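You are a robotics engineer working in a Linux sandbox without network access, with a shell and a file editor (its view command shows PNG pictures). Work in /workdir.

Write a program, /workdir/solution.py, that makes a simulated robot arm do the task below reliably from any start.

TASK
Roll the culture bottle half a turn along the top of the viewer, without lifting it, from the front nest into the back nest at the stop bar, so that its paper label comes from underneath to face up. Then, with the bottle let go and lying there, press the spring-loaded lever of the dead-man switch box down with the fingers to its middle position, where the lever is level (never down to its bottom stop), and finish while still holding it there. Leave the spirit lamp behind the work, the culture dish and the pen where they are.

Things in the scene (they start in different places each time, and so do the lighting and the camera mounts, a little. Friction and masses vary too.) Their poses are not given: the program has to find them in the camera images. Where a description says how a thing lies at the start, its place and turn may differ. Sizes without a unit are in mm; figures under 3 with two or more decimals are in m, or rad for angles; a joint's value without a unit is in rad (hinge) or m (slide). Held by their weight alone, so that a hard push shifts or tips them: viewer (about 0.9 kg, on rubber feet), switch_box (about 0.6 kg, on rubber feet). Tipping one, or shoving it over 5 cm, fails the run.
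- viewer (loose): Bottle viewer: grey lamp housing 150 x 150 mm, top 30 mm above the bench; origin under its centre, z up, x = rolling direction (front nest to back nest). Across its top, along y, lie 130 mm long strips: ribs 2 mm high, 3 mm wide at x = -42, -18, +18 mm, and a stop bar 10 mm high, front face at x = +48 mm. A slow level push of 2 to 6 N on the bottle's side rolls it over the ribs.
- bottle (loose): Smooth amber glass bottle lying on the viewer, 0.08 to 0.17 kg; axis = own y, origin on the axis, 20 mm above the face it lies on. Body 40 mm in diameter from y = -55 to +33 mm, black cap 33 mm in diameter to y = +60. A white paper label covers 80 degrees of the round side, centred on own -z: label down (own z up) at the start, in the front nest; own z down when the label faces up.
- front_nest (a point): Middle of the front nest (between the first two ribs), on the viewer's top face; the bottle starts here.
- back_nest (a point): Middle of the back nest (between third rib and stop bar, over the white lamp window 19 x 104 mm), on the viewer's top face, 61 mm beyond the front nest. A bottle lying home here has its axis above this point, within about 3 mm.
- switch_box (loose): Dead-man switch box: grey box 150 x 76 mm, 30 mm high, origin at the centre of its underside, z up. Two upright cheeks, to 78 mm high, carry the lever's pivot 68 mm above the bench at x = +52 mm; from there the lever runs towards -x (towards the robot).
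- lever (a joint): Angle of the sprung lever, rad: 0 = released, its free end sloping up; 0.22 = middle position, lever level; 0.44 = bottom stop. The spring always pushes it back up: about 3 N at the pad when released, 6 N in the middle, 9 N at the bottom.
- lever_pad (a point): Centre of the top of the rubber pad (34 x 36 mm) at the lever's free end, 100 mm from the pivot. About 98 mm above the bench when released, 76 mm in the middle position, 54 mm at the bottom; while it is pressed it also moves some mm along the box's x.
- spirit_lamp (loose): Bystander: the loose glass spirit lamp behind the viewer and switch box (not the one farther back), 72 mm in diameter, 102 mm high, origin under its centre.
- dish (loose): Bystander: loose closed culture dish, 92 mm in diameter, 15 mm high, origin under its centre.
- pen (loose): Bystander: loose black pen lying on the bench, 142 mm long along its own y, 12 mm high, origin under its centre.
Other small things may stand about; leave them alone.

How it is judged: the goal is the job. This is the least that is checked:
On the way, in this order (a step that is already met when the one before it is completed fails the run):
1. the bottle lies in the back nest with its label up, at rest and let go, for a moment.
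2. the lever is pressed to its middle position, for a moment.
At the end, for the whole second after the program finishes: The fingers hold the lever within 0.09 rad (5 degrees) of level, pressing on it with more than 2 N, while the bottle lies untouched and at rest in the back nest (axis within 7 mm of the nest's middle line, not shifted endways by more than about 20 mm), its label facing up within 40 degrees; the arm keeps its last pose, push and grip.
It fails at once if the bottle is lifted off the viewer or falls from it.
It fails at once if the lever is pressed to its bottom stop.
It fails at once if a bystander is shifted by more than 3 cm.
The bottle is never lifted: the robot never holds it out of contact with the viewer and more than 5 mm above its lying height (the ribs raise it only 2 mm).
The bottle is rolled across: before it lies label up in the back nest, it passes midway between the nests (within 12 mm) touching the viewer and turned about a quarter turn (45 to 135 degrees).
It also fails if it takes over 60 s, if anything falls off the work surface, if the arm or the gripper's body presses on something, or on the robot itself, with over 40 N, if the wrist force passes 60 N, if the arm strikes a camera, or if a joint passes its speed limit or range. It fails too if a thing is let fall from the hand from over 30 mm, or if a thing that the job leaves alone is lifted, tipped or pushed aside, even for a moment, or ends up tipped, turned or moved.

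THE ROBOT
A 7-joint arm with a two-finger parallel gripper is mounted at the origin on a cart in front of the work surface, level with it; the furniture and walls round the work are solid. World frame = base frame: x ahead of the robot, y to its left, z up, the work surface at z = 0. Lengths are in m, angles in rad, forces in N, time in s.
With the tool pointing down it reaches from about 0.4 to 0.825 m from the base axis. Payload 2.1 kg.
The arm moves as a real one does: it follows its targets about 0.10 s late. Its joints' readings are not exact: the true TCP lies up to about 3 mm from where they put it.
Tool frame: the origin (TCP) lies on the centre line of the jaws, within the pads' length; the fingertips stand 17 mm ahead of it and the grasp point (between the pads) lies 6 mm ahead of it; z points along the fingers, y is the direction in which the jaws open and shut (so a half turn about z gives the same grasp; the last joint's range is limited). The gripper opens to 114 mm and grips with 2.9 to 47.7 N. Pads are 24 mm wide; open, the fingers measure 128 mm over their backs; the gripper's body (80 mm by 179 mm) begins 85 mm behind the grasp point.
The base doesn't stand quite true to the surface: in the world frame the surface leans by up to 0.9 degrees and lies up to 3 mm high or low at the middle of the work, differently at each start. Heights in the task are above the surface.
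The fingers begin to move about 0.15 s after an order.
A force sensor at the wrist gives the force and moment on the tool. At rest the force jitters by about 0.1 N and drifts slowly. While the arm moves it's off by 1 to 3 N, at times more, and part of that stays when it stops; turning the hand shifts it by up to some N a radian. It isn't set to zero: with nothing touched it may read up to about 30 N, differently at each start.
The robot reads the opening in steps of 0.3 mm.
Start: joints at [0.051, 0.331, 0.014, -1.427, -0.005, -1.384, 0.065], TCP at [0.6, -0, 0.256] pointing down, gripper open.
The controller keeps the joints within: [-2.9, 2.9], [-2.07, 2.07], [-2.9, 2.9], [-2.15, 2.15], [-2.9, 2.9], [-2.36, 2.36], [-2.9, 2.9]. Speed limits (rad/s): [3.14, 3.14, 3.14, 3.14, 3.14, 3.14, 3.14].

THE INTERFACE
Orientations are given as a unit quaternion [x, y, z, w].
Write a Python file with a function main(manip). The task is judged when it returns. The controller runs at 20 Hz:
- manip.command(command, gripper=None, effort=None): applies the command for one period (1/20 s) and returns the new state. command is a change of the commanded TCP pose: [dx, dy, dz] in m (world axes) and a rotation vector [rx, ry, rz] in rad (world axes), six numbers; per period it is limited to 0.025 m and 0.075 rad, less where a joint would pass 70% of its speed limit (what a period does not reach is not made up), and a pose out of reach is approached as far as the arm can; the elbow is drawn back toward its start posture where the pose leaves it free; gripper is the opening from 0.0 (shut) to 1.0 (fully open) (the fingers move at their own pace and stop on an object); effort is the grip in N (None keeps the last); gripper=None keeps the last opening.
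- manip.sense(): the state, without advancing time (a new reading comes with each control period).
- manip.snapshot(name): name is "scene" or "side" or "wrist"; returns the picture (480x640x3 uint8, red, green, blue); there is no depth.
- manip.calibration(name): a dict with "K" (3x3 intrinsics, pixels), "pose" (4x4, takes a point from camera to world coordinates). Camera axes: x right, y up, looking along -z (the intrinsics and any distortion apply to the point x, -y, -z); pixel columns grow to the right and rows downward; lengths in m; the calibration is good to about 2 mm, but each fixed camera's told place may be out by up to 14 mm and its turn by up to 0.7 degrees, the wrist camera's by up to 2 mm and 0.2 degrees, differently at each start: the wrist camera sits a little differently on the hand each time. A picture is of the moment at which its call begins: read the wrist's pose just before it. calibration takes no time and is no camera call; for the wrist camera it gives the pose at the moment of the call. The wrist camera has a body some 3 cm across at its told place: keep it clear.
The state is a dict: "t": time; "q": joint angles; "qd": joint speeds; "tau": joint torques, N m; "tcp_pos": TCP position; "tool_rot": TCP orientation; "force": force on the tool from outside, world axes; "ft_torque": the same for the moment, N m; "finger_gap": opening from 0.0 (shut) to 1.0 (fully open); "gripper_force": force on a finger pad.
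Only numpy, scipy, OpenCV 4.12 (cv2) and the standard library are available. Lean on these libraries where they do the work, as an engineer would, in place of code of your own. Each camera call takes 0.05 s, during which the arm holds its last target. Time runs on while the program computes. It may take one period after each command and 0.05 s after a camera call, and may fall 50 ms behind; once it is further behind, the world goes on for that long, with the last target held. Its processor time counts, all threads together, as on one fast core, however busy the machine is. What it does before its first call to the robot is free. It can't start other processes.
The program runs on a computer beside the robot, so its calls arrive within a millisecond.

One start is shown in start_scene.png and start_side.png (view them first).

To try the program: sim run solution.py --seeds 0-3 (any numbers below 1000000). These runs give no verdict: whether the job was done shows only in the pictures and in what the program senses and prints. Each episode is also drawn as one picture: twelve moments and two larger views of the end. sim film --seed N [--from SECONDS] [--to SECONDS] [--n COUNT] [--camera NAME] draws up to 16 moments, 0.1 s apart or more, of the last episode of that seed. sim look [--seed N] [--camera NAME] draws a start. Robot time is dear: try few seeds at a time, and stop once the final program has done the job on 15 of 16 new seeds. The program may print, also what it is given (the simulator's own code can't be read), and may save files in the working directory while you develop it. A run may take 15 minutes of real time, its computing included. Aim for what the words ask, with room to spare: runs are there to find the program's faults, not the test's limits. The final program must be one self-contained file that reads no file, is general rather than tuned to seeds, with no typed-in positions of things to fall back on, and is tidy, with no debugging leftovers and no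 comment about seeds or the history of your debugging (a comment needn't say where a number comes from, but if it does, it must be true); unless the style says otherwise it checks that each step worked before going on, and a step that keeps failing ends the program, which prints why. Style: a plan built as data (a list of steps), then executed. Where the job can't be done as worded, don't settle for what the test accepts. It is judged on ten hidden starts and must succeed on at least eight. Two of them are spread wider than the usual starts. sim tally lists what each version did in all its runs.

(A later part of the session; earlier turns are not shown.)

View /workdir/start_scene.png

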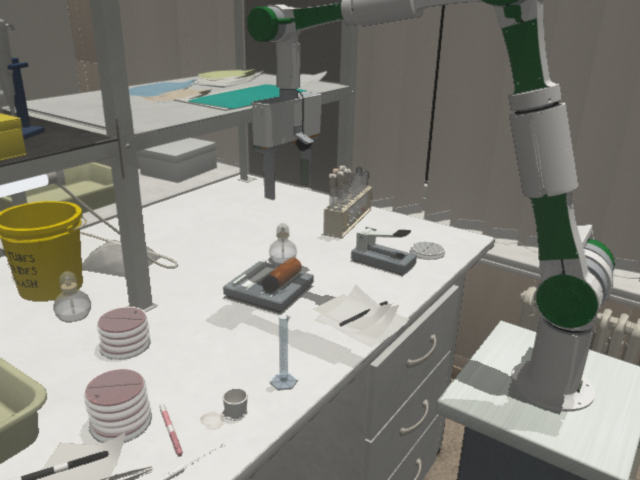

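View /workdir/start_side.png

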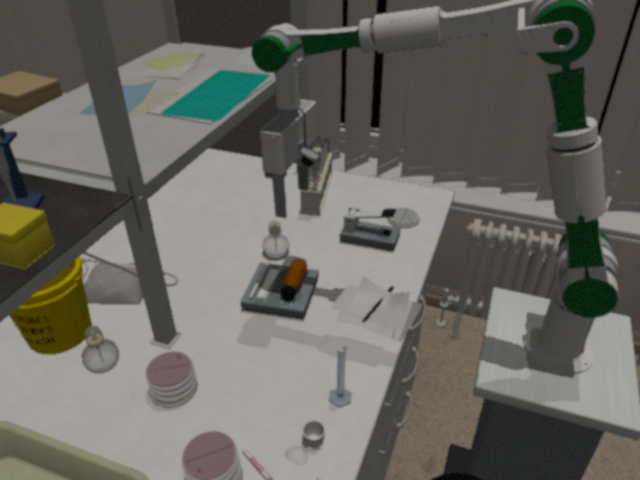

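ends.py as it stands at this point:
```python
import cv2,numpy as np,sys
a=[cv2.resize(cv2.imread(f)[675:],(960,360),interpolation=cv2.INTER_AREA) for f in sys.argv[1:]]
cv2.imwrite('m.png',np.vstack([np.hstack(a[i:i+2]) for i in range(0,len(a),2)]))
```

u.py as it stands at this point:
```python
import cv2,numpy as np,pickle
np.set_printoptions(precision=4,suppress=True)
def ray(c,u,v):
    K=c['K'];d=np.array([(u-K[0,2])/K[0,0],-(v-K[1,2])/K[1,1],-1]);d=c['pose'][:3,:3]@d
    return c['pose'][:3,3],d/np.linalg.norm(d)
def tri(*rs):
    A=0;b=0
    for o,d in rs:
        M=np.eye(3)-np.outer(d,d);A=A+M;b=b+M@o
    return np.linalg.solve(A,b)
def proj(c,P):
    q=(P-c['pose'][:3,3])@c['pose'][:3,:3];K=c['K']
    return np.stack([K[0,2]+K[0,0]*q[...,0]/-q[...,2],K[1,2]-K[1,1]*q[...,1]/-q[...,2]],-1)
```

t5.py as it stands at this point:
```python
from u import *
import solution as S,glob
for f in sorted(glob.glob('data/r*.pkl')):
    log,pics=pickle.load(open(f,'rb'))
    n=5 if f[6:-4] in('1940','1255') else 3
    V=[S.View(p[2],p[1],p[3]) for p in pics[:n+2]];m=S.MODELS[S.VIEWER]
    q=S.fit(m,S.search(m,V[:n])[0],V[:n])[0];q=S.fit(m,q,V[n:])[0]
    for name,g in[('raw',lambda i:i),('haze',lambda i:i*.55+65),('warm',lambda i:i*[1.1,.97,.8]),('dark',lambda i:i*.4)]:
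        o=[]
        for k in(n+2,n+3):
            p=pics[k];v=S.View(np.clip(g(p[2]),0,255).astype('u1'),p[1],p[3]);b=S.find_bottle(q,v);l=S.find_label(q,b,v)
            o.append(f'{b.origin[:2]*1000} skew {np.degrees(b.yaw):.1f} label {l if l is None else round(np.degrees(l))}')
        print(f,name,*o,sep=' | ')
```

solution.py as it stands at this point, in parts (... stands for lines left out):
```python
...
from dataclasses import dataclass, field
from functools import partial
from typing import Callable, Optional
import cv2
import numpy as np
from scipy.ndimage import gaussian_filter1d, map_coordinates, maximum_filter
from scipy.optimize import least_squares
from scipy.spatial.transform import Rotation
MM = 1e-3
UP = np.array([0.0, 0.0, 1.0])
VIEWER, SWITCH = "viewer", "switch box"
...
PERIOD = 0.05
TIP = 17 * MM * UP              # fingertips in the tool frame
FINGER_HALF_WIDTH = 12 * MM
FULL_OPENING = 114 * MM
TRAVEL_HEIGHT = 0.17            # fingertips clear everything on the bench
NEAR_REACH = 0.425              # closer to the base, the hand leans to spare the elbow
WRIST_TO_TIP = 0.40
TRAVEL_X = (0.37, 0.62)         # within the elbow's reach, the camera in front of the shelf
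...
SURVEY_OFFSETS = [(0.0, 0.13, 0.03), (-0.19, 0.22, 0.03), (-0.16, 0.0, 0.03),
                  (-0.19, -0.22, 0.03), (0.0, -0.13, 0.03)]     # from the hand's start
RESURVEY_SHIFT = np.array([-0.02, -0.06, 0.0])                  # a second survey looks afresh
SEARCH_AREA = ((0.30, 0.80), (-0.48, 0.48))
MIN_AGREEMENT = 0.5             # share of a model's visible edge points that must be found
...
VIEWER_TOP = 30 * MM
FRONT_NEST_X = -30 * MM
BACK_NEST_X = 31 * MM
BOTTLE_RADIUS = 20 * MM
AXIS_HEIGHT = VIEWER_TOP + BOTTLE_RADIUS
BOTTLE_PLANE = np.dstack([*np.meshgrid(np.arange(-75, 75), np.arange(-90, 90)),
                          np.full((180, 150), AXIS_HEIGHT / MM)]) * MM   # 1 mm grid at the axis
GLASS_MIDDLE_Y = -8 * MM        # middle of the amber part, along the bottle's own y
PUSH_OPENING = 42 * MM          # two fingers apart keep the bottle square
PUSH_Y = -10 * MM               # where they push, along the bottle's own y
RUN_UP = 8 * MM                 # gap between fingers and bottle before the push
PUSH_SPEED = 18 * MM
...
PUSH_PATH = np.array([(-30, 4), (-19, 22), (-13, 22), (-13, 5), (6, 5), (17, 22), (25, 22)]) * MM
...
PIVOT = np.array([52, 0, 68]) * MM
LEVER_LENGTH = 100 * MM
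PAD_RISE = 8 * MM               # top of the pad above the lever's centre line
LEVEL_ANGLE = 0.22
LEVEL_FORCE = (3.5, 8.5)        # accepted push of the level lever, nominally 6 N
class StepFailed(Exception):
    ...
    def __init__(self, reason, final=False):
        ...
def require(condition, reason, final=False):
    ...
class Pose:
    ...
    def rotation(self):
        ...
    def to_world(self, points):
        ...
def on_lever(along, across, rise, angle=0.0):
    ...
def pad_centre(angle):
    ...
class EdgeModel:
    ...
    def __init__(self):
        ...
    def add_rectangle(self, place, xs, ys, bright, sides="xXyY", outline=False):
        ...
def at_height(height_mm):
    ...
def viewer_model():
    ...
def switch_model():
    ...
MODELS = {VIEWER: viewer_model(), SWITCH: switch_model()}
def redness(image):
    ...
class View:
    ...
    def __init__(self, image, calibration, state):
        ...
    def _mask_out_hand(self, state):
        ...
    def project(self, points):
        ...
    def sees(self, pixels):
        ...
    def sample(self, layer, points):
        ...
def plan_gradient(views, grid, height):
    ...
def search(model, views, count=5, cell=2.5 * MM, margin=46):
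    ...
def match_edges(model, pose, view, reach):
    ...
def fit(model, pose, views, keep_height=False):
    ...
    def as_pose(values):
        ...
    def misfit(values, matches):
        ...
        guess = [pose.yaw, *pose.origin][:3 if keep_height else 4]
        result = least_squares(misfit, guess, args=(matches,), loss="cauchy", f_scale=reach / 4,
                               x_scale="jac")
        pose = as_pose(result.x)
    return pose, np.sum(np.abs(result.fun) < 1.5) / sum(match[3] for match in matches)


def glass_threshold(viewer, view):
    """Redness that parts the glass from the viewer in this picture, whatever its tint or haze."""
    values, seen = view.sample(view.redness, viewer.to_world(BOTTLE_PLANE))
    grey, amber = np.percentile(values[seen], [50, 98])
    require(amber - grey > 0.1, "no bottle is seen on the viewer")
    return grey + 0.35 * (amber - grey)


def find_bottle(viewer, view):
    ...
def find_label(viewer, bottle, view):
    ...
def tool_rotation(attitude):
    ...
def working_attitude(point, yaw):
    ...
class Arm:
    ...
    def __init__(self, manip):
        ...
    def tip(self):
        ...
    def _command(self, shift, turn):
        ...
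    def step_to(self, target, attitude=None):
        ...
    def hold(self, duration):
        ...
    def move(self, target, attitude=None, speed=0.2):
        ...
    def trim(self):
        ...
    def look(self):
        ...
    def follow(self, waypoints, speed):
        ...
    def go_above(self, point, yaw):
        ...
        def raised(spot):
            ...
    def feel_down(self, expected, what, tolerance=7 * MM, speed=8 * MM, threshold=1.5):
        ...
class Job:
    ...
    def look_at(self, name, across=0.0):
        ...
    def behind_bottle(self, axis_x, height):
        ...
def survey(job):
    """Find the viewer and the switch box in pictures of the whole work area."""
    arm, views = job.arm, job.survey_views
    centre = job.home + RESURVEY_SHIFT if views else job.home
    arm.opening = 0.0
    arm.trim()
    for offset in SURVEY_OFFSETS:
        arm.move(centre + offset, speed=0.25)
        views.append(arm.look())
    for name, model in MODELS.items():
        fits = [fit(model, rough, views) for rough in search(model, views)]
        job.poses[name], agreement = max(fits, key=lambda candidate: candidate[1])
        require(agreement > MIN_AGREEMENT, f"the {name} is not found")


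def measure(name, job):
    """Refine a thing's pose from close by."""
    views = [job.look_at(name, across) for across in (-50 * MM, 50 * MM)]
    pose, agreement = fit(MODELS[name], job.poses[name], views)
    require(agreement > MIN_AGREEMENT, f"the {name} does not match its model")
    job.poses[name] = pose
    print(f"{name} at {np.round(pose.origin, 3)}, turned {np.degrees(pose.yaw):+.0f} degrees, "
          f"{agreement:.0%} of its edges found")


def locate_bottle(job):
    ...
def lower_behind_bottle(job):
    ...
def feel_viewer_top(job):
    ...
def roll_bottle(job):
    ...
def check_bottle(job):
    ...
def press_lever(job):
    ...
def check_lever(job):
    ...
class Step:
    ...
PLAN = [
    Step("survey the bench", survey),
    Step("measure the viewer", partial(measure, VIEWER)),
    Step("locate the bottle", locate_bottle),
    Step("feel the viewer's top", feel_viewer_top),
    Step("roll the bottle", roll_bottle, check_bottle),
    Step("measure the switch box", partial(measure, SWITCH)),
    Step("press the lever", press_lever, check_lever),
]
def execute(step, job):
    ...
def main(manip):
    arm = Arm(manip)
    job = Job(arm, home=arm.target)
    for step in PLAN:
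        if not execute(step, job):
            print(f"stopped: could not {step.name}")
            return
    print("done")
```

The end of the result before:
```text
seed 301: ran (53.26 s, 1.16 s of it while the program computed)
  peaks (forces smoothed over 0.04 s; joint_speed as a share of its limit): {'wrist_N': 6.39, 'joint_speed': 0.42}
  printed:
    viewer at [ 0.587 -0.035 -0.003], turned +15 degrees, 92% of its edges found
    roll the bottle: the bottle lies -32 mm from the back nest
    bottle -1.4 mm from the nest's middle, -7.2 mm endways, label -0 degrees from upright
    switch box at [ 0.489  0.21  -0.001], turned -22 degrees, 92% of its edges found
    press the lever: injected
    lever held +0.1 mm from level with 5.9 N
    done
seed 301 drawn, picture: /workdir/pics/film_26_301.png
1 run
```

```bash
cd /workdir; sim run solution.py --seeds 5000-5007 | grep -v drawn; python3 ends.py $(ls pics/film_*_500[0-7].png)
```

View /workdir/m.png

```text
seed 5000: ran (40.0 s, 1.25 s of it while the program computed)
  peaks (forces smoothed over 0.04 s; joint_speed as a share of its limit): {'wrist_N': 6.64, 'joint_speed': 0.32}
  printed:
    viewer at [ 0.587 -0.176 -0.003], turned -16 degrees, 100% of its edges found
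    bottle -1.5 mm from the nest's middle, +1.1 mm endways, label -7 degrees from upright
    switch box at [ 0.477  0.045 -0.002], turned -39 degrees, 92% of its edges found
    lever held +0.3 mm from level with 6.1 N
    done
seed 5001: ran (40.26 s, 1.11 s of it while the program computed)
  peaks (forces smoothed over 0.04 s; joint_speed as a share of its limit): {'wrist_N': 6.66, 'joint_speed': 0.24}
  printed:
    viewer at [ 0.624 -0.153 -0.003], turned +3 degrees, 99% of its edges found
    bottle -0.5 mm from the nest's middle, -2.9 mm endways, label +1 degrees from upright
    switch box at [0.561 0.231 0.003], turned +15 degrees, 94% of its edges found
    lever held +0.5 mm from level with 6.3 N
    done
seed 5002: ran (40.98 s, 1.18 s of it while the program computed)
  peaks (forces smoothed over 0.04 s; joint_speed as a share of its limit): {'wrist_N': 6.76, 'joint_speed': 0.24}
  printed:
    viewer at [0.506 0.132 0.001], turned -11 degrees, 94% of its edges found
    bottle -1.5 mm from the nest's middle, -4.4 mm endways, label -5 degrees from upright
    switch box at [ 0.543 -0.19  -0.002], turned -19 degrees, 93% of its edges found
    lever held +0.5 mm from level with 6.1 N
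    done
seed 5003: ran (41.44 s, 1.14 s of it while the program computed)
  peaks (forces smoothed over 0.04 s; joint_speed as a share of its limit): {'wrist_N': 6.3, 'joint_speed': 0.36}
  printed:
    viewer at [ 0.618  0.165 -0.002], turned -7 degrees, 100% of its edges found
    bottle -0.6 mm from the nest's middle, -0.8 mm endways, label -0 degrees from upright
    switch box at [ 0.489 -0.127 -0.   ], turned +28 degrees, 94% of its edges found
    lever held +0.1 mm from level with 5.3 N
    done
seed 5004: ran (40.13 s, 1.07 s of it while the program computed)
  peaks (forces smoothed over 0.04 s; joint_speed as a share of its limit): {'wrist_N': 7.09, 'joint_speed': 0.24}
  printed:
    viewer at [ 0.563 -0.142 -0.002], turned +5 degrees, 95% of its edges found
    bottle -2.4 mm from the nest's middle, -8.7 mm endways, label -2 degrees from upright
    switch box at [ 0.609  0.054 -0.001], turned +7 degrees, 94% of its edges found
    lever held +0.5 mm from level with 6.5 N
    done
seed 5005: ran (41.78 s, 1.23 s of it while the program computed)
  peaks (forces smoothed over 0.04 s; joint_speed as a share of its limit): {'wrist_N': 6.84, 'joint_speed': 0.29}
  printed:
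    viewer at [ 0.525 -0.223  0.001], turned +3 degrees, 96% of its edges found
    bottle -1.5 mm from the nest's middle, -10.4 mm endways, label -3 degrees from upright
    switch box at [0.488 0.27  0.001], turned -12 degrees, 97% of its edges found
    lever held +0.5 mm from level with 6.1 N
    done
seed 5006: ran (42.43 s, 1.08 s of it while the program computed)
  peaks (forces smoothed over 0.04 s; joint_speed as a share of its limit): {'wrist_N': 6.78, 'joint_speed': 0.28}
  printed:
    viewer at [ 0.495  0.253 -0.003], turned -1 degrees, 98% of its edges found
    bottle -1.5 mm from the nest's middle, -10.1 mm endways, label +3 degrees from upright
    switch box at [ 0.468 -0.093 -0.004], turned +10 degrees, 90% of its edges found
    lever held +0.3 mm from level with 6.6 N
    done
seed 5007: ran (40.8 s, 1.1 s of it while the program computed)
  peaks (forces smoothed over 0.04 s; joint_speed as a share of its limit): {'wrist_N': 6.67, 'joint_speed': 0.25}
  printed:
    viewer at [ 0.464 -0.25   0.001], turned +2 degrees, 69% of its edges found
    bottle -0.1 mm from the nest's middle, -16.0 mm endways, label -0 degrees from upright
    switch box at [ 0.668  0.011 -0.001], turned +18 degrees, 93% of its edges found
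    lever held +0.4 mm from level with 6.2 N
    done
8 run
```

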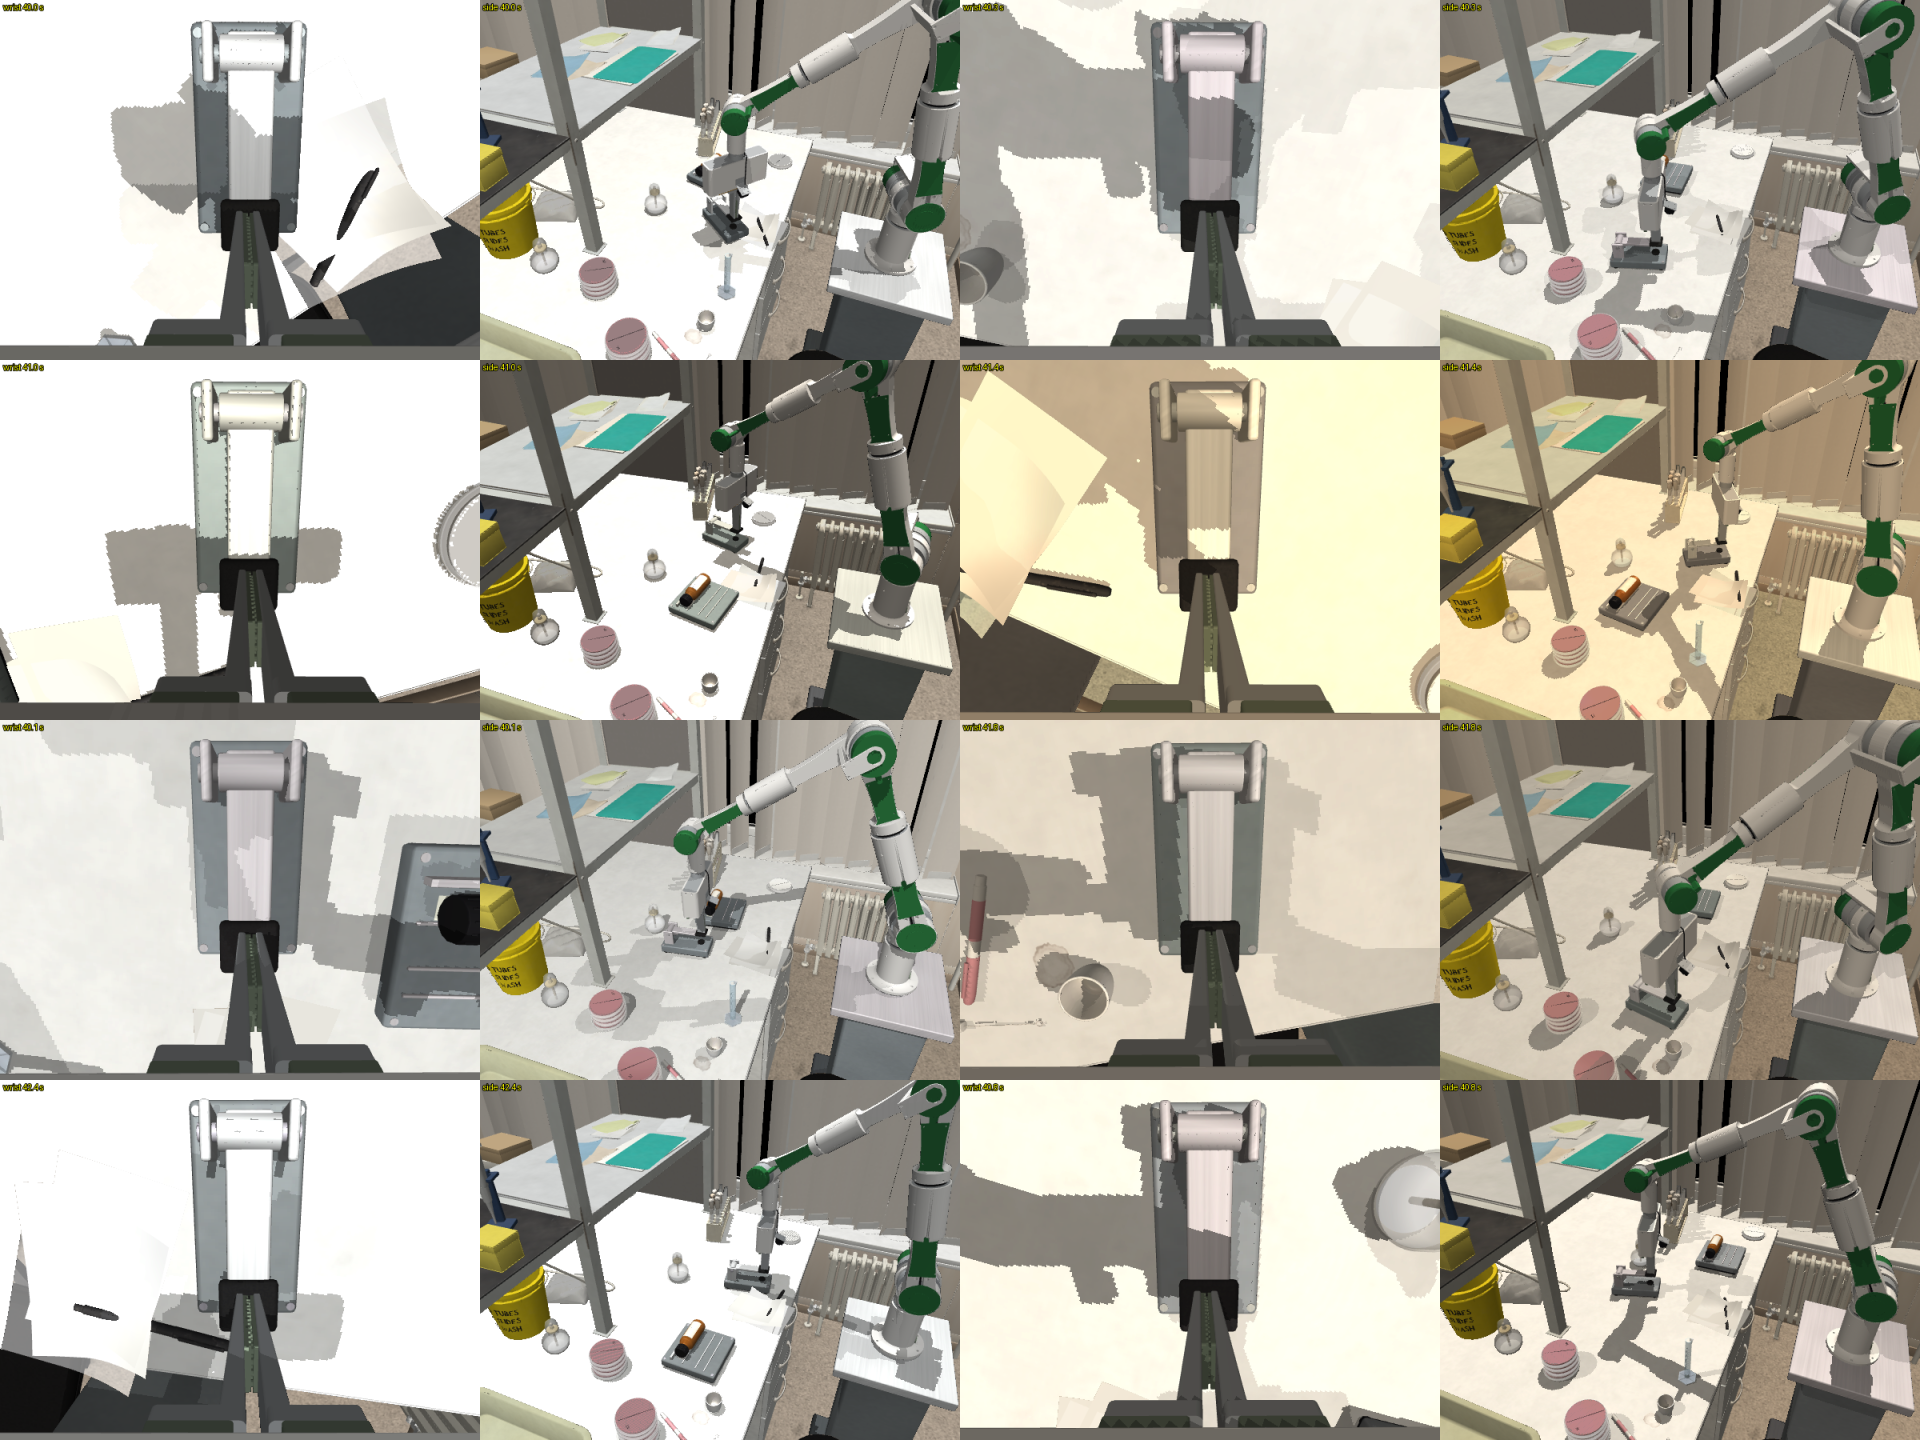

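```bash
cd /workdir; cat solution.py wrap.txt | sed 's/    for step in PLAN:/    for step in PLAN[:5]:/' > dev.py; sim run dev.py --seeds 5007
cat > t6.py <<'E'
from u import *
import solution as S,glob,os
f=max(glob.glob('data/r*.pkl'),key=os.path.getmtime);print(f)
log,pics=pickle.load(open(f,'rb'))
V=[S.View(p[2],p[1],p[3]) for p in pics[:9]];m=S.MODELS[S.VIEWER]
q,a=S.fit(m,S.search(m,V[:5])[0],V[:5]);print(q,a);q,a=S.fit(m,q,V[5:7]);print(q,a)
o=[]
for i in(7,8):
    im=pics[i][2][...,::-1].copy();print(S.find_bottle(q,V[i]))
    for u in V[i].project(q.to_world(m.points)): cv2.circle(im,tuple(np.round(u).astype(int)),0,(0,0,255),-1)
    g=(V[i].redness>S.glass_threshold(q,V[i]))
    o.append(np.hstack([im[30:290,180:460],np.dstack([g[30:290,180:460]*255]*3).astype('u1'),np.dstack([np.clip(V[i].redness[30:290,180:460]*400+40,0,255)]*3).astype('u1')]))
cv2.imwrite('m2.png',cv2.resize(np.vstack(o),None,fx=2,fy=2))
E
python3 t6.py
```

View /workdir/m2.png

```text
seed 5007: ran (30.15 s, 1.15 s of it while the program computed)
  peaks (forces smoothed over 0.04 s; joint_speed as a share of its limit): {'wrist_N': 5.36, 'joint_speed': 0.25}
  printed:
    viewer at [ 0.464 -0.25   0.001], turned +2 degrees, 69% of its edges found
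    bottle -0.0 mm from the nest's middle, -16.1 mm endways, label -0 degrees from upright
    done
    tag 6655
seed 5007 drawn, picture: /workdir/pics/film_35_5007.png
1 run
data/r6655.pkl
Pose(origin=array([ 0.4653, -0.251 ,  0.0016]), yaw=np.float64(0.03746900718127182)) 0.7651006711409396
Pose(origin=array([ 0.4644, -0.2504,  0.0012]), yaw=np.float64(0.042589090571909335)) 0.6895161290322581
Pose(origin=array([-0.0302, -0.0204,  0.05  ]), yaw=np.float64(-0.004740580547400793))
Pose(origin=array([ 0.0305, -0.0204,  0.05  ]), yaw=np.float64(-0.000759384272399313))
```

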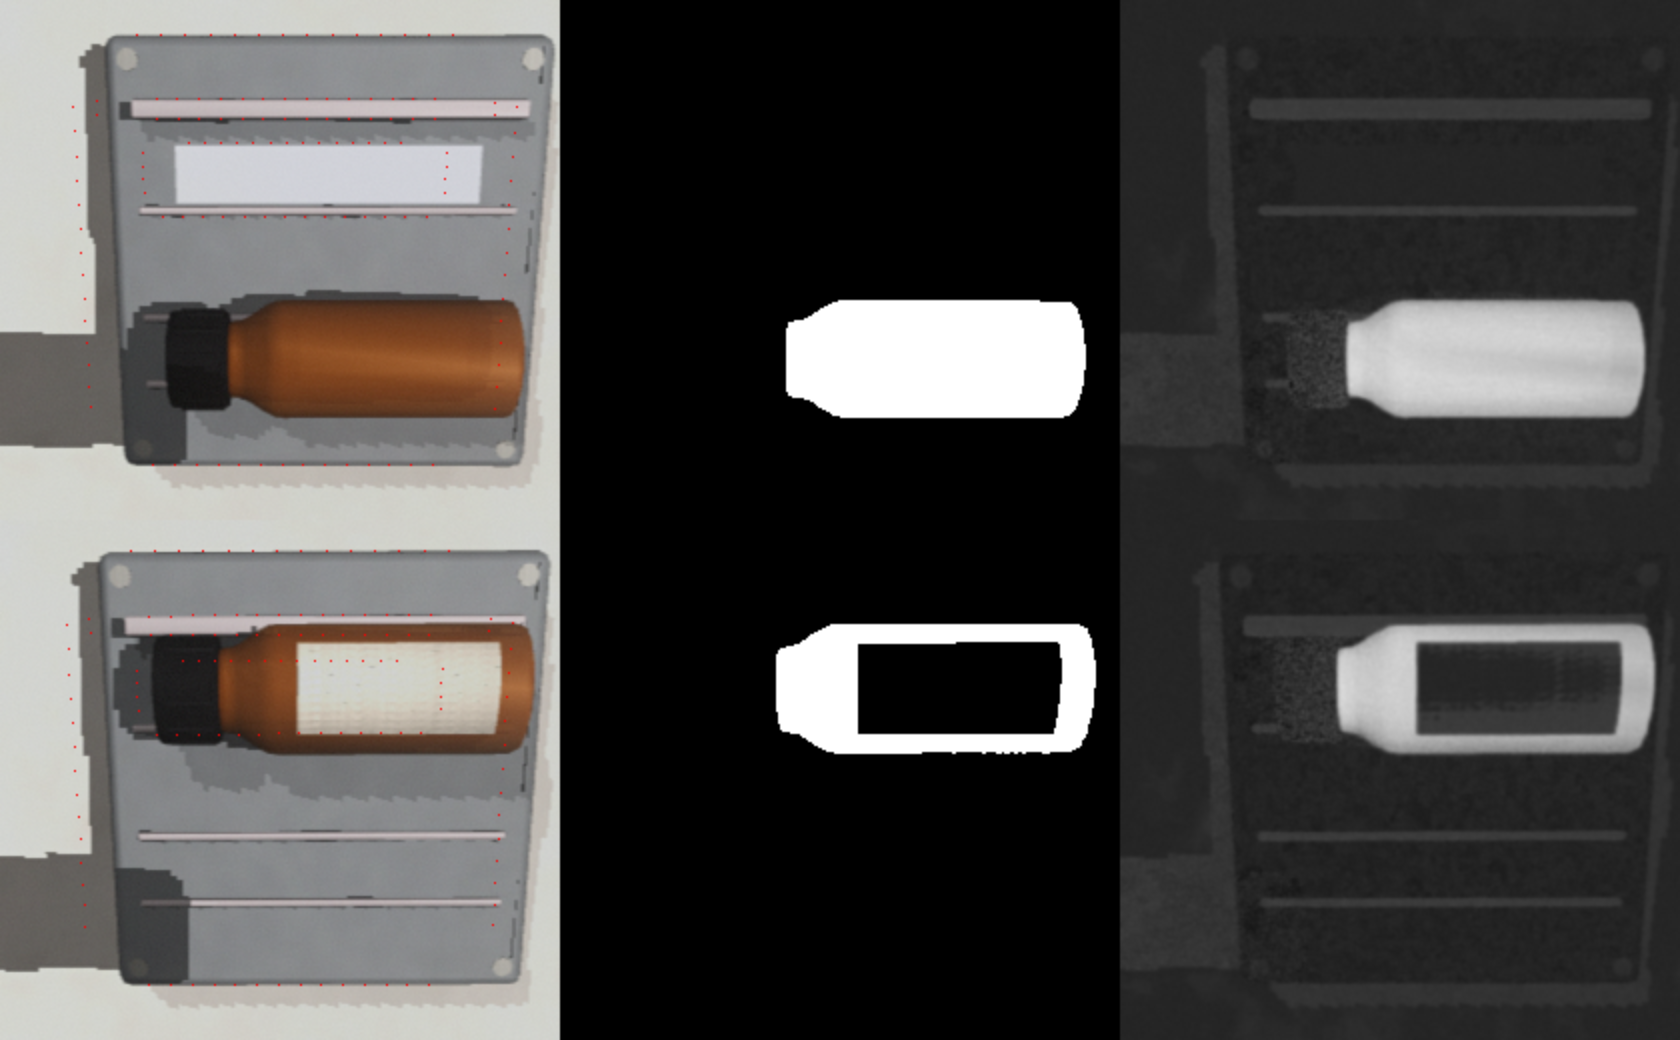

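```bash
cd /workdir; python3 - <<'E'
s=open('solution.py').read()
def rep(a,b):
    global s
    assert s.count(a)==1,a
    s=s.replace(a,b)
rep('''def glass_threshold(''','''def best_fit(model, guesses, views):
    """The best of several fits, since a single one can settle on the edge of a shadow."""
    return max((fit(model, guess, views) for guess in guesses), key=lambda result: result[1])


def glass_threshold(''')
rep('''        fits = [fit(model, rough, views) for rough in search(model, views)]
        job.poses[name], agreement = max(fits, key=lambda candidate: candidate[1])
''','''        job.poses[name], agreement = best_fit(model, search(model, views), views)
''')
rep('''    pose, agreement = fit(MODELS[name], job.poses[name], views)
''','''    rough = job.poses[name]
    guesses = [Pose(rough.to_world([x * MM, y * MM, 0.0]), rough.yaw)
               for x in (0, -7, 7) for y in (0, -7, 7, -14, 14, -21, 21)]
    pose, agreement = best_fit(MODELS[name], guesses, views)
''')
open('solution.py','w').write(s)
from u import *
import solution as S,time
log,pics=pickle.load(open('data/r6655.pkl','rb'))
V=[S.View(p[2],p[1],p[3]) for p in pics[:9]];m=S.MODELS[S.VIEWER]
r=S.Pose(np.array([ 0.4653, -0.251 ,  0.0016]),0.0375)
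t=time.process_time()
q,a=S.best_fit(m,[S.Pose(r.to_world([x*.001,y*.001,0]),r.yaw) for x in(0,-7,7) for y in(0,-7,7,-14,14,-21,21)],V[5:7]);print(q,a,time.process_time()-t)
q2,a=S.fit(m,q,[V[8]],True);print(q2,a,S.find_bottle(q,V[7]),S.find_bottle(q2,V[8]))
E
awk 'length>105' solution.py; python3 -m pyflakes solution.py 2>/dev/null
sim run solution.py --seeds 6000-6007 | grep -v drawn; python3 ends.py $(ls pics/film_*_600[0-7].png)
```

View /workdir/m.png

```text
Pose(origin=array([ 0.4649, -0.2617,  0.0015]), yaw=np.float64(0.042970993798131796)) 0.8790322580645161 0.3793734080000002
Pose(origin=array([ 0.4647, -0.2617,  0.0015]), yaw=np.float64(0.042127658970222435)) 0.6935483870967742 Pose(origin=array([-0.0302, -0.0091,  0.05  ]), yaw=np.float64(-0.004406449992868473)) Pose(origin=array([ 0.0307, -0.0087,  0.05  ]), yaw=np.float64(0.0028268120099789722))
            f"the bottle lies {(x - BACK_NEST_X) / MM:+.0f} mm from the back nest", final=x > BACK_NEST_X)
seed 6000: ran (41.07 s, 2.02 s of it while the program computed)
  peaks (forces smoothed over 0.04 s; joint_speed as a share of its limit): {'wrist_N': 6.83, 'joint_speed': 0.24}
  printed:
    viewer at [ 0.604 -0.083 -0.003], turned -7 degrees, 98% of its edges found
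    bottle -1.6 mm from the nest's middle, -6.6 mm endways, label -5 degrees from upright
    switch box at [0.645 0.189 0.   ], turned -12 degrees, 94% of its edges found
    lever held +0.6 mm from level with 6.2 N
    done
seed 6001: ran (40.53 s, 1.93 s of it while the program computed)
  peaks (forces smoothed over 0.04 s; joint_speed as a share of its limit): {'wrist_N': 6.26, 'joint_speed': 0.25}
  printed:
    viewer at [ 0.552 -0.147 -0.002], turned -5 degrees, 91% of its edges found
    bottle -1.4 mm from the nest's middle, +2.3 mm endways, label +1 degrees from upright
    switch box at [ 0.468  0.112 -0.001], turned +12 degrees, 92% of its edges found
    lever held +0.3 mm from level with 5.6 N
    done
seed 6002: ran (41.03 s, 1.77 s of it while the program computed)
  peaks (forces smoothed over 0.04 s; joint_speed as a share of its limit): {'wrist_N': 6.81, 'joint_speed': 0.24}
  printed:
    viewer at [0.538 0.048 0.002], turned +4 degrees, 98% of its edges found
    bottle -2.2 mm from the nest's middle, -5.4 mm endways, label -7 degrees from upright
    switch box at [ 0.599 -0.131  0.002], turned -3 degrees, 88% of its edges found
    lever held +0.6 mm from level with 6.3 N
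    done
seed 6003: ran (41.69 s, 2.19 s of it while the program computed)
  peaks (forces smoothed over 0.04 s; joint_speed as a share of its limit): {'wrist_N': 7.1, 'joint_speed': 0.31}
  printed:
    viewer at [ 0.604 -0.206  0.   ], turned +10 degrees, 93% of its edges found
    bottle -1.5 mm from the nest's middle, -7.1 mm endways, label +2 degrees from upright
    switch box at [ 0.492  0.054 -0.003], turned -14 degrees, 88% of its edges found
    lever held +0.4 mm from level with 6.6 N
    done
seed 6004: ran (41.63 s, 2.12 s of it while the program computed)
  peaks (forces smoothed over 0.04 s; joint_speed as a share of its limit): {'wrist_N': 6.48, 'joint_speed': 0.24}
  printed:
    viewer at [ 0.552 -0.178 -0.   ], turned -4 degrees, 87% of its edges found
    bottle -0.5 mm from the nest's middle, -2.4 mm endways, label +2 degrees from upright
    switch box at [0.624 0.186 0.002], turned +6 degrees, 88% of its edges found
    lever held +0.3 mm from level with 6.2 N
    done
seed 6005: ran (41.62 s, 1.97 s of it while the program computed)
  peaks (forces smoothed over 0.04 s; joint_speed as a share of its limit): {'wrist_N': 6.89, 'joint_speed': 0.3}
  printed:
    viewer at [ 0.459  0.029 -0.001], turned -1 degrees, 96% of its edges found
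    bottle -1.9 mm from the nest's middle, -7.1 mm endways, label -2 degrees from upright
    switch box at [ 0.508 -0.234 -0.004], turned +13 degrees, 88% of its edges found
    lever held +0.6 mm from level with 6.2 N
    done
seed 6006: ran (40.89 s, 1.94 s of it while the program computed)
  peaks (forces smoothed over 0.04 s; joint_speed as a share of its limit): {'wrist_N': 6.53, 'joint_speed': 0.32}
  printed:
    viewer at [ 0.579 -0.103  0.001], turned +7 degrees, 85% of its edges found
    bottle -0.5 mm from the nest's middle, -8.6 mm endways, label +3 degrees from upright
    switch box at [0.624 0.149 0.001], turned -15 degrees, 92% of its edges found
    lever held +0.2 mm from level with 6.3 N
    done
seed 6007: ran (41.78 s, 1.62 s of it while the program computed)
  peaks (forces smoothed over 0.04 s; joint_speed as a share of its limit): {'wrist_N': 6.88, 'joint_speed': 0.25}
  printed:
    viewer at [ 0.634  0.127 -0.003], turned -5 degrees, 98% of its edges found
    bottle -1.5 mm from the nest's middle, -10.5 mm endways, label +4 degrees from upright
    switch box at [ 0.454 -0.146  0.001], turned -24 degrees, 90% of its edges found
    lever held +0.1 mm from level with 6.4 N
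    done
8 run
```

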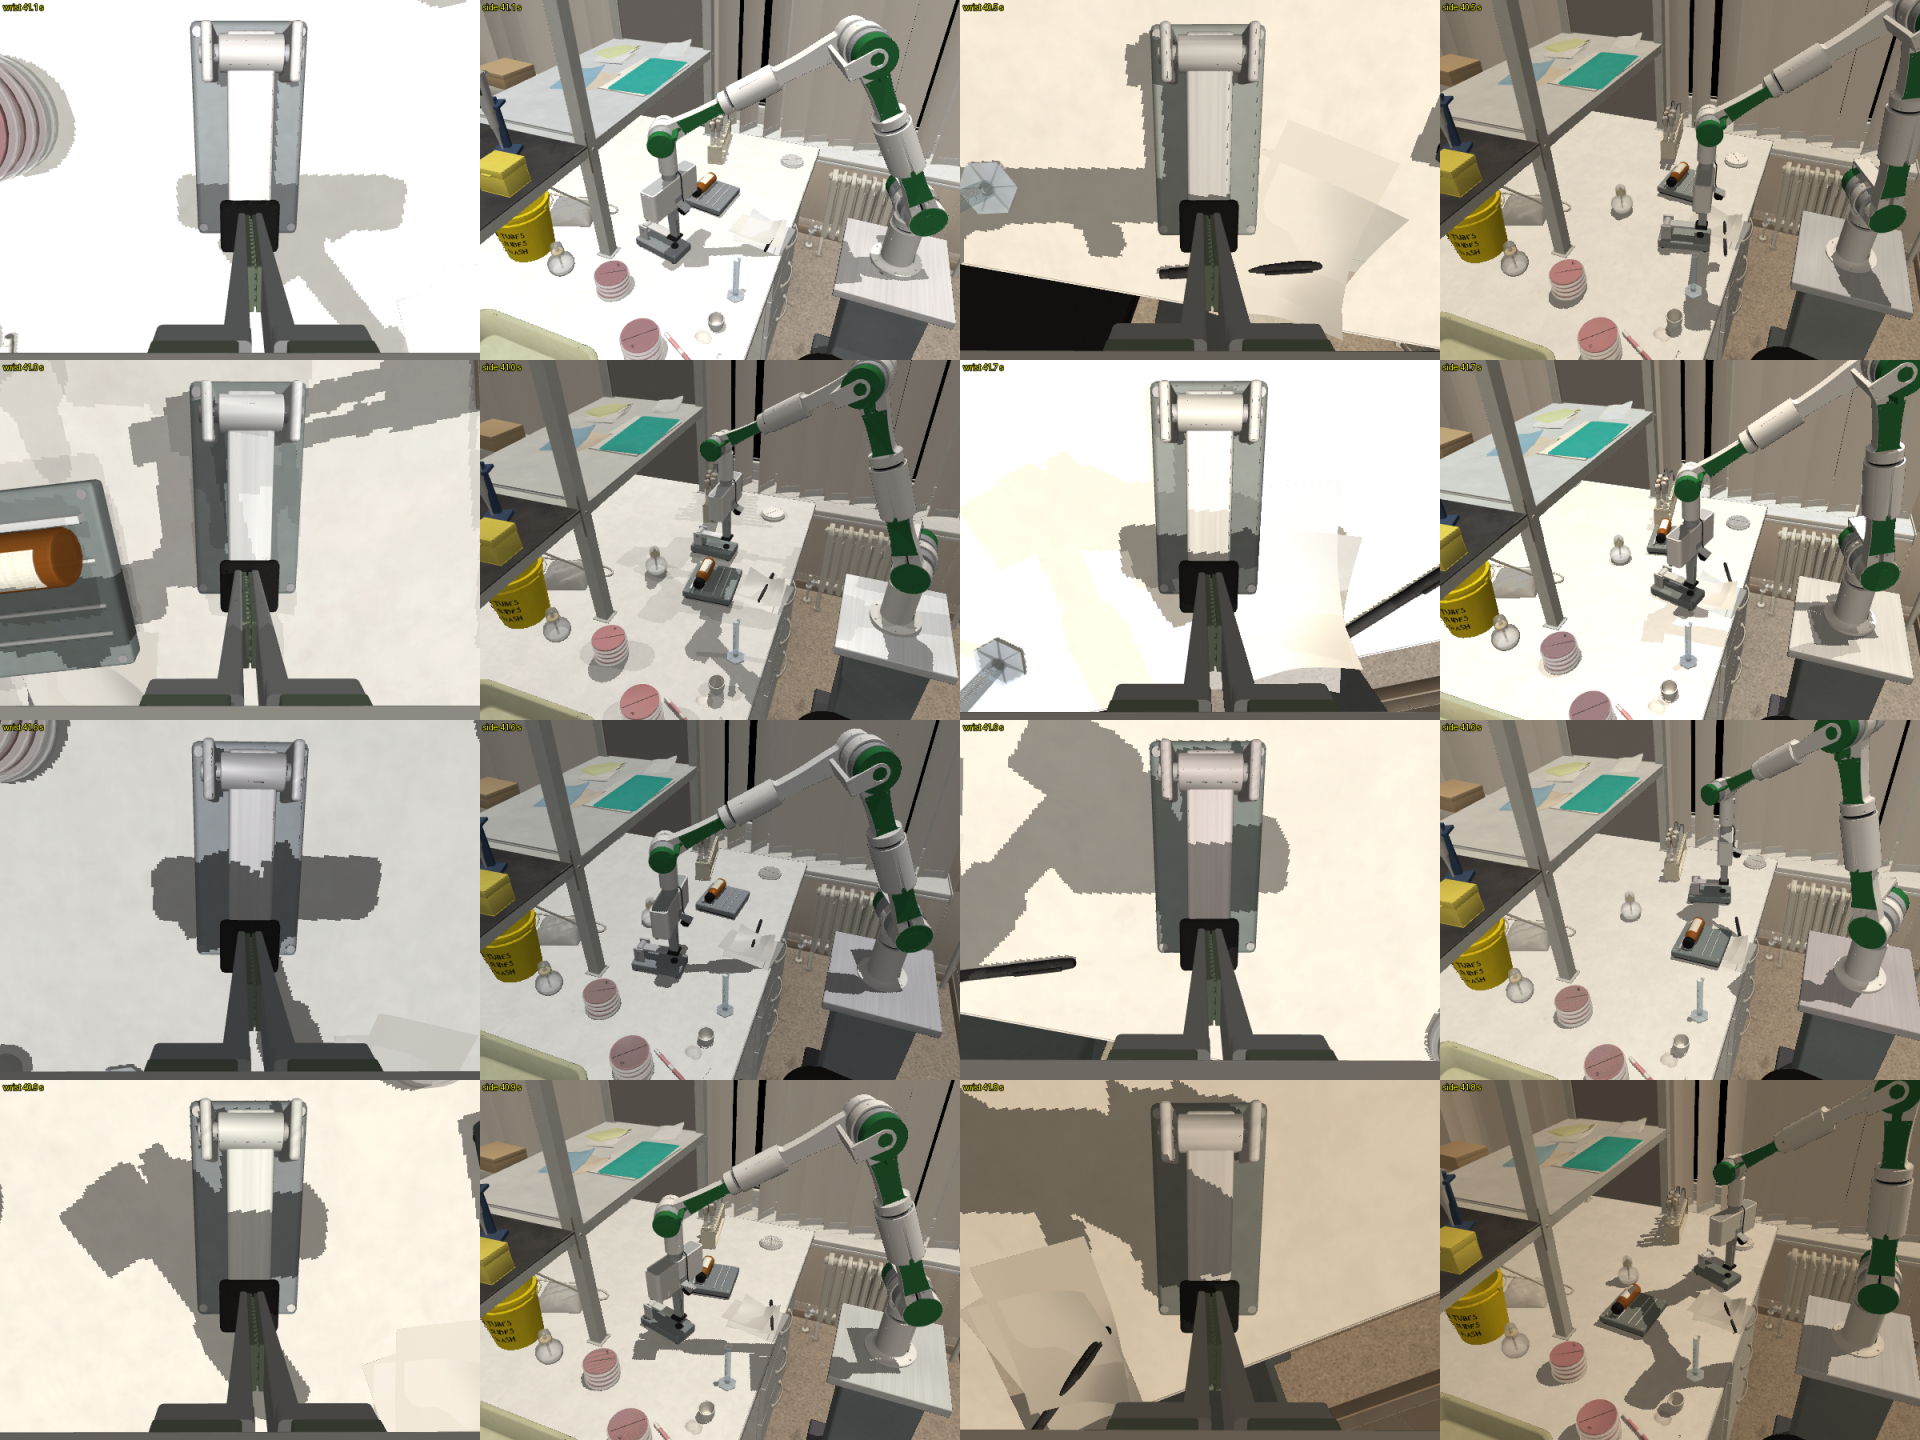

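```bash
cd /workdir; sim run solution.py --seeds 6008-6015 | grep -v drawn; python3 ends.py $(ls pics/film_*_600[89].png pics/film_*_601[0-5].png); sim tally; grep -n "DBG\|seed\|open(" solution.py
```

View /workdir/m.png

```text
seed 6008: ran (41.63 s, 1.78 s of it while the program computed)
  peaks (forces smoothed over 0.04 s; joint_speed as a share of its limit): {'wrist_N': 6.53, 'joint_speed': 0.24}
  printed:
    viewer at [ 0.53  -0.308  0.002], turned +6 degrees, 99% of its edges found
    bottle -0.4 mm from the nest's middle, -0.5 mm endways, label +2 degrees from upright
    switch box at [0.629 0.081 0.002], turned +1 degrees, 94% of its edges found
    lever held +0.2 mm from level with 5.8 N
    done
seed 6009: ran (42.9 s, 1.85 s of it while the program computed)
  peaks (forces smoothed over 0.04 s; joint_speed as a share of its limit): {'wrist_N': 6.5, 'joint_speed': 0.28}
  printed:
    viewer at [ 0.487  0.197 -0.004], turned +12 degrees, 99% of its edges found
    bottle -1.4 mm from the nest's middle, -9.4 mm endways, label +5 degrees from upright
    switch box at [ 0.56  -0.129  0.002], turned +24 degrees, 84% of its edges found
    lever held +0.7 mm from level with 6.3 N
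    done
seed 6010: ran (42.23 s, 1.82 s of it while the program computed)
  peaks (forces smoothed over 0.04 s; joint_speed as a share of its limit): {'wrist_N': 7.01, 'joint_speed': 0.24}
  printed:
    viewer at [0.625 0.16  0.001], turned +0 degrees, 97% of its edges found
    bottle -1.1 mm from the nest's middle, -8.9 mm endways, label -1 degrees from upright
    switch box at [ 0.56 -0.22 -0.  ], turned -11 degrees, 88% of its edges found
    lever held +0.7 mm from level with 6.7 N
    done
seed 6011: ran (41.35 s, 1.8 s of it while the program computed)
  peaks (forces smoothed over 0.04 s; joint_speed as a share of its limit): {'wrist_N': 6.88, 'joint_speed': 0.39}
  printed:
    viewer at [ 0.544  0.07  -0.002], turned -14 degrees, 99% of its edges found
    bottle -1.8 mm from the nest's middle, -1.4 mm endways, label -0 degrees from upright
    switch box at [ 0.482 -0.131 -0.004], turned +18 degrees, 85% of its edges found
    lever held +0.3 mm from level with 6.7 N
    done
seed 6012: ran (41.52 s, 1.72 s of it while the program computed)
  peaks (forces smoothed over 0.04 s; joint_speed as a share of its limit): {'wrist_N': 6.93, 'joint_speed': 0.24}
  printed:
    viewer at [ 0.553 -0.185 -0.001], turned -4 degrees, 98% of its edges found
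    bottle -0.5 mm from the nest's middle, -9.5 mm endways, label +5 degrees from upright
    switch box at [0.586 0.207 0.004], turned -5 degrees, 95% of its edges found
    lever held +0.5 mm from level with 6.0 N
    done
seed 6013: ran (42.21 s, 1.96 s of it while the program computed)
  peaks (forces smoothed over 0.04 s; joint_speed as a share of its limit): {'wrist_N': 6.76, 'joint_speed': 0.25}
  printed:
    viewer at [ 0.454 -0.224 -0.001], turned -5 degrees, 98% of its edges found
    bottle -1.5 mm from the nest's middle, -6.9 mm endways, label +1 degrees from upright
    switch box at [ 0.504  0.192 -0.003], turned -4 degrees, 96% of its edges found
    lever held +0.6 mm from level with 6.3 N
    done
seed 6014: ran (40.8 s, 1.5 s of it while the program computed)
  peaks (forces smoothed over 0.04 s; joint_speed as a share of its limit): {'wrist_N': 6.52, 'joint_speed': 0.24}
  printed:
    viewer at [ 0.476 -0.089 -0.003], turned -10 degrees, 100% of its edges found
    bottle -0.5 mm from the nest's middle, -5.7 mm endways, label +4 degrees from upright
    switch box at [0.601 0.246 0.001], turned +26 degrees, 96% of its edges found
    lever held +0.3 mm from level with 6.4 N
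    done
seed 6015: ran (42.48 s, 1.78 s of it while the program computed)
  peaks (forces smoothed over 0.04 s; joint_speed as a share of its limit): {'wrist_N': 6.68, 'joint_speed': 0.24}
  printed:
    viewer at [ 0.534  0.147 -0.   ], turned -5 degrees, 100% of its edges found
    bottle -1.5 mm from the nest's middle, -6.4 mm endways, label -1 degrees from upright
    switch box at [ 0.456 -0.22  -0.003], turned -12 degrees, 90% of its edges found
    lever held +0.4 mm from level with 6.0 N
    done
8 run
versions 1-2: 4 runs
version 3, dev.py: 1 runs, on seeds 0; peak wrist force 7 N, highest fall 0 mm, largest shift of a thing to be left alone 0 mm
version 4, dev.py: 4 runs, on seeds 0,8,14-15; peak wrist force 7 N, highest fall 0 mm, largest shift of a thing to be left alone 0 mm
version 5, dev.py: 1 runs, on seeds 8; peak wrist force 6 N, highest fall 0 mm, largest shift of a thing to be left alone 0 mm
version 6, solution.py: 4 runs, on seeds 100-103; peak wrist force 7 N, highest fall 0 mm, largest shift of a thing to be left alone 0 mm
version 7, dev.py: 1 runs, on seeds 103; peak wrist force 1 N, highest fall 0 mm, largest shift of a thing to be left alone 0 mm
version 8, dev.py: 1 runs, on seeds 103; peak wrist force 7 N, highest fall 0 mm, largest shift of a thing to be left alone 0 mm
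version 9, solution.py: 8 runs, on seeds 300-301,303,306-307,309,313,318; peak wrist force 7 N, highest fall 0 mm, largest shift of a thing to be left alone 0 mm
version 10, dev.py: 1 runs, on seeds 301; peak wrist force 6 N, highest fall 0 mm, largest shift of a thing to be left alone 0 mm
version 11, dev.py: 1 runs, on seeds 301; peak wrist force 6 N, highest fall 0 mm, largest shift of a thing to be left alone 0 mm
version 12, solution.py: 8 runs, on seeds 5000-5007; peak wrist force 7 N, highest fall 0 mm, largest shift of a thing to be left alone 0 mm
version 13, dev.py: 1 runs, on seeds 5007; peak wrist force 5 N, highest fall 0 mm, largest shift of a thing to be left alone 0 mm
version 14, solution.py as it stands: 16 runs, on seeds 6000-6015; peak wrist force 7 N, highest fall 0 mm, largest shift of a thing to be left alone 0 mm
```

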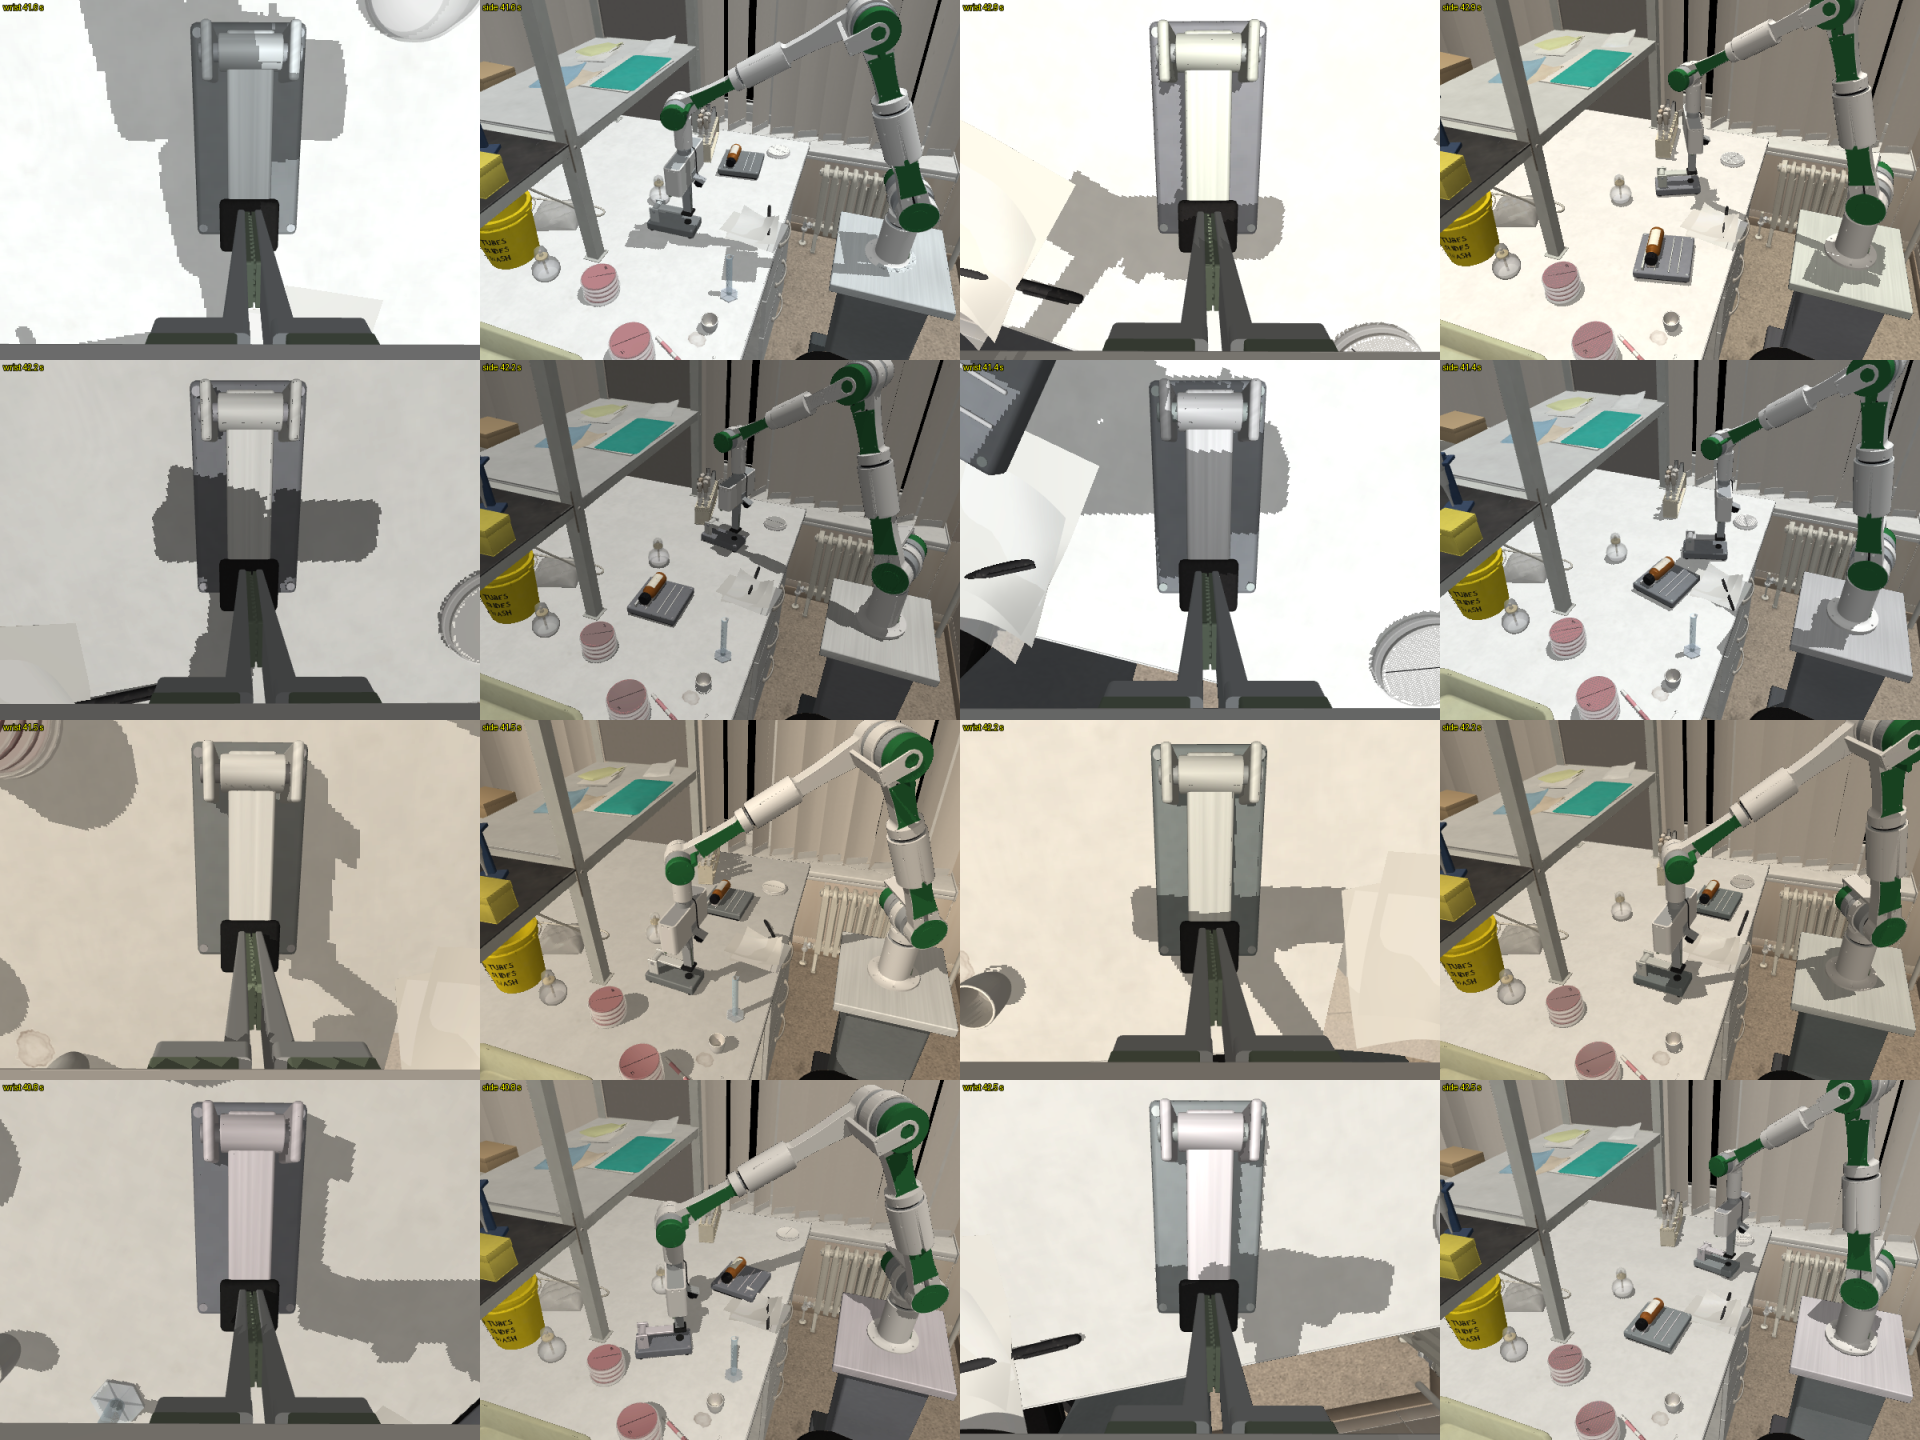

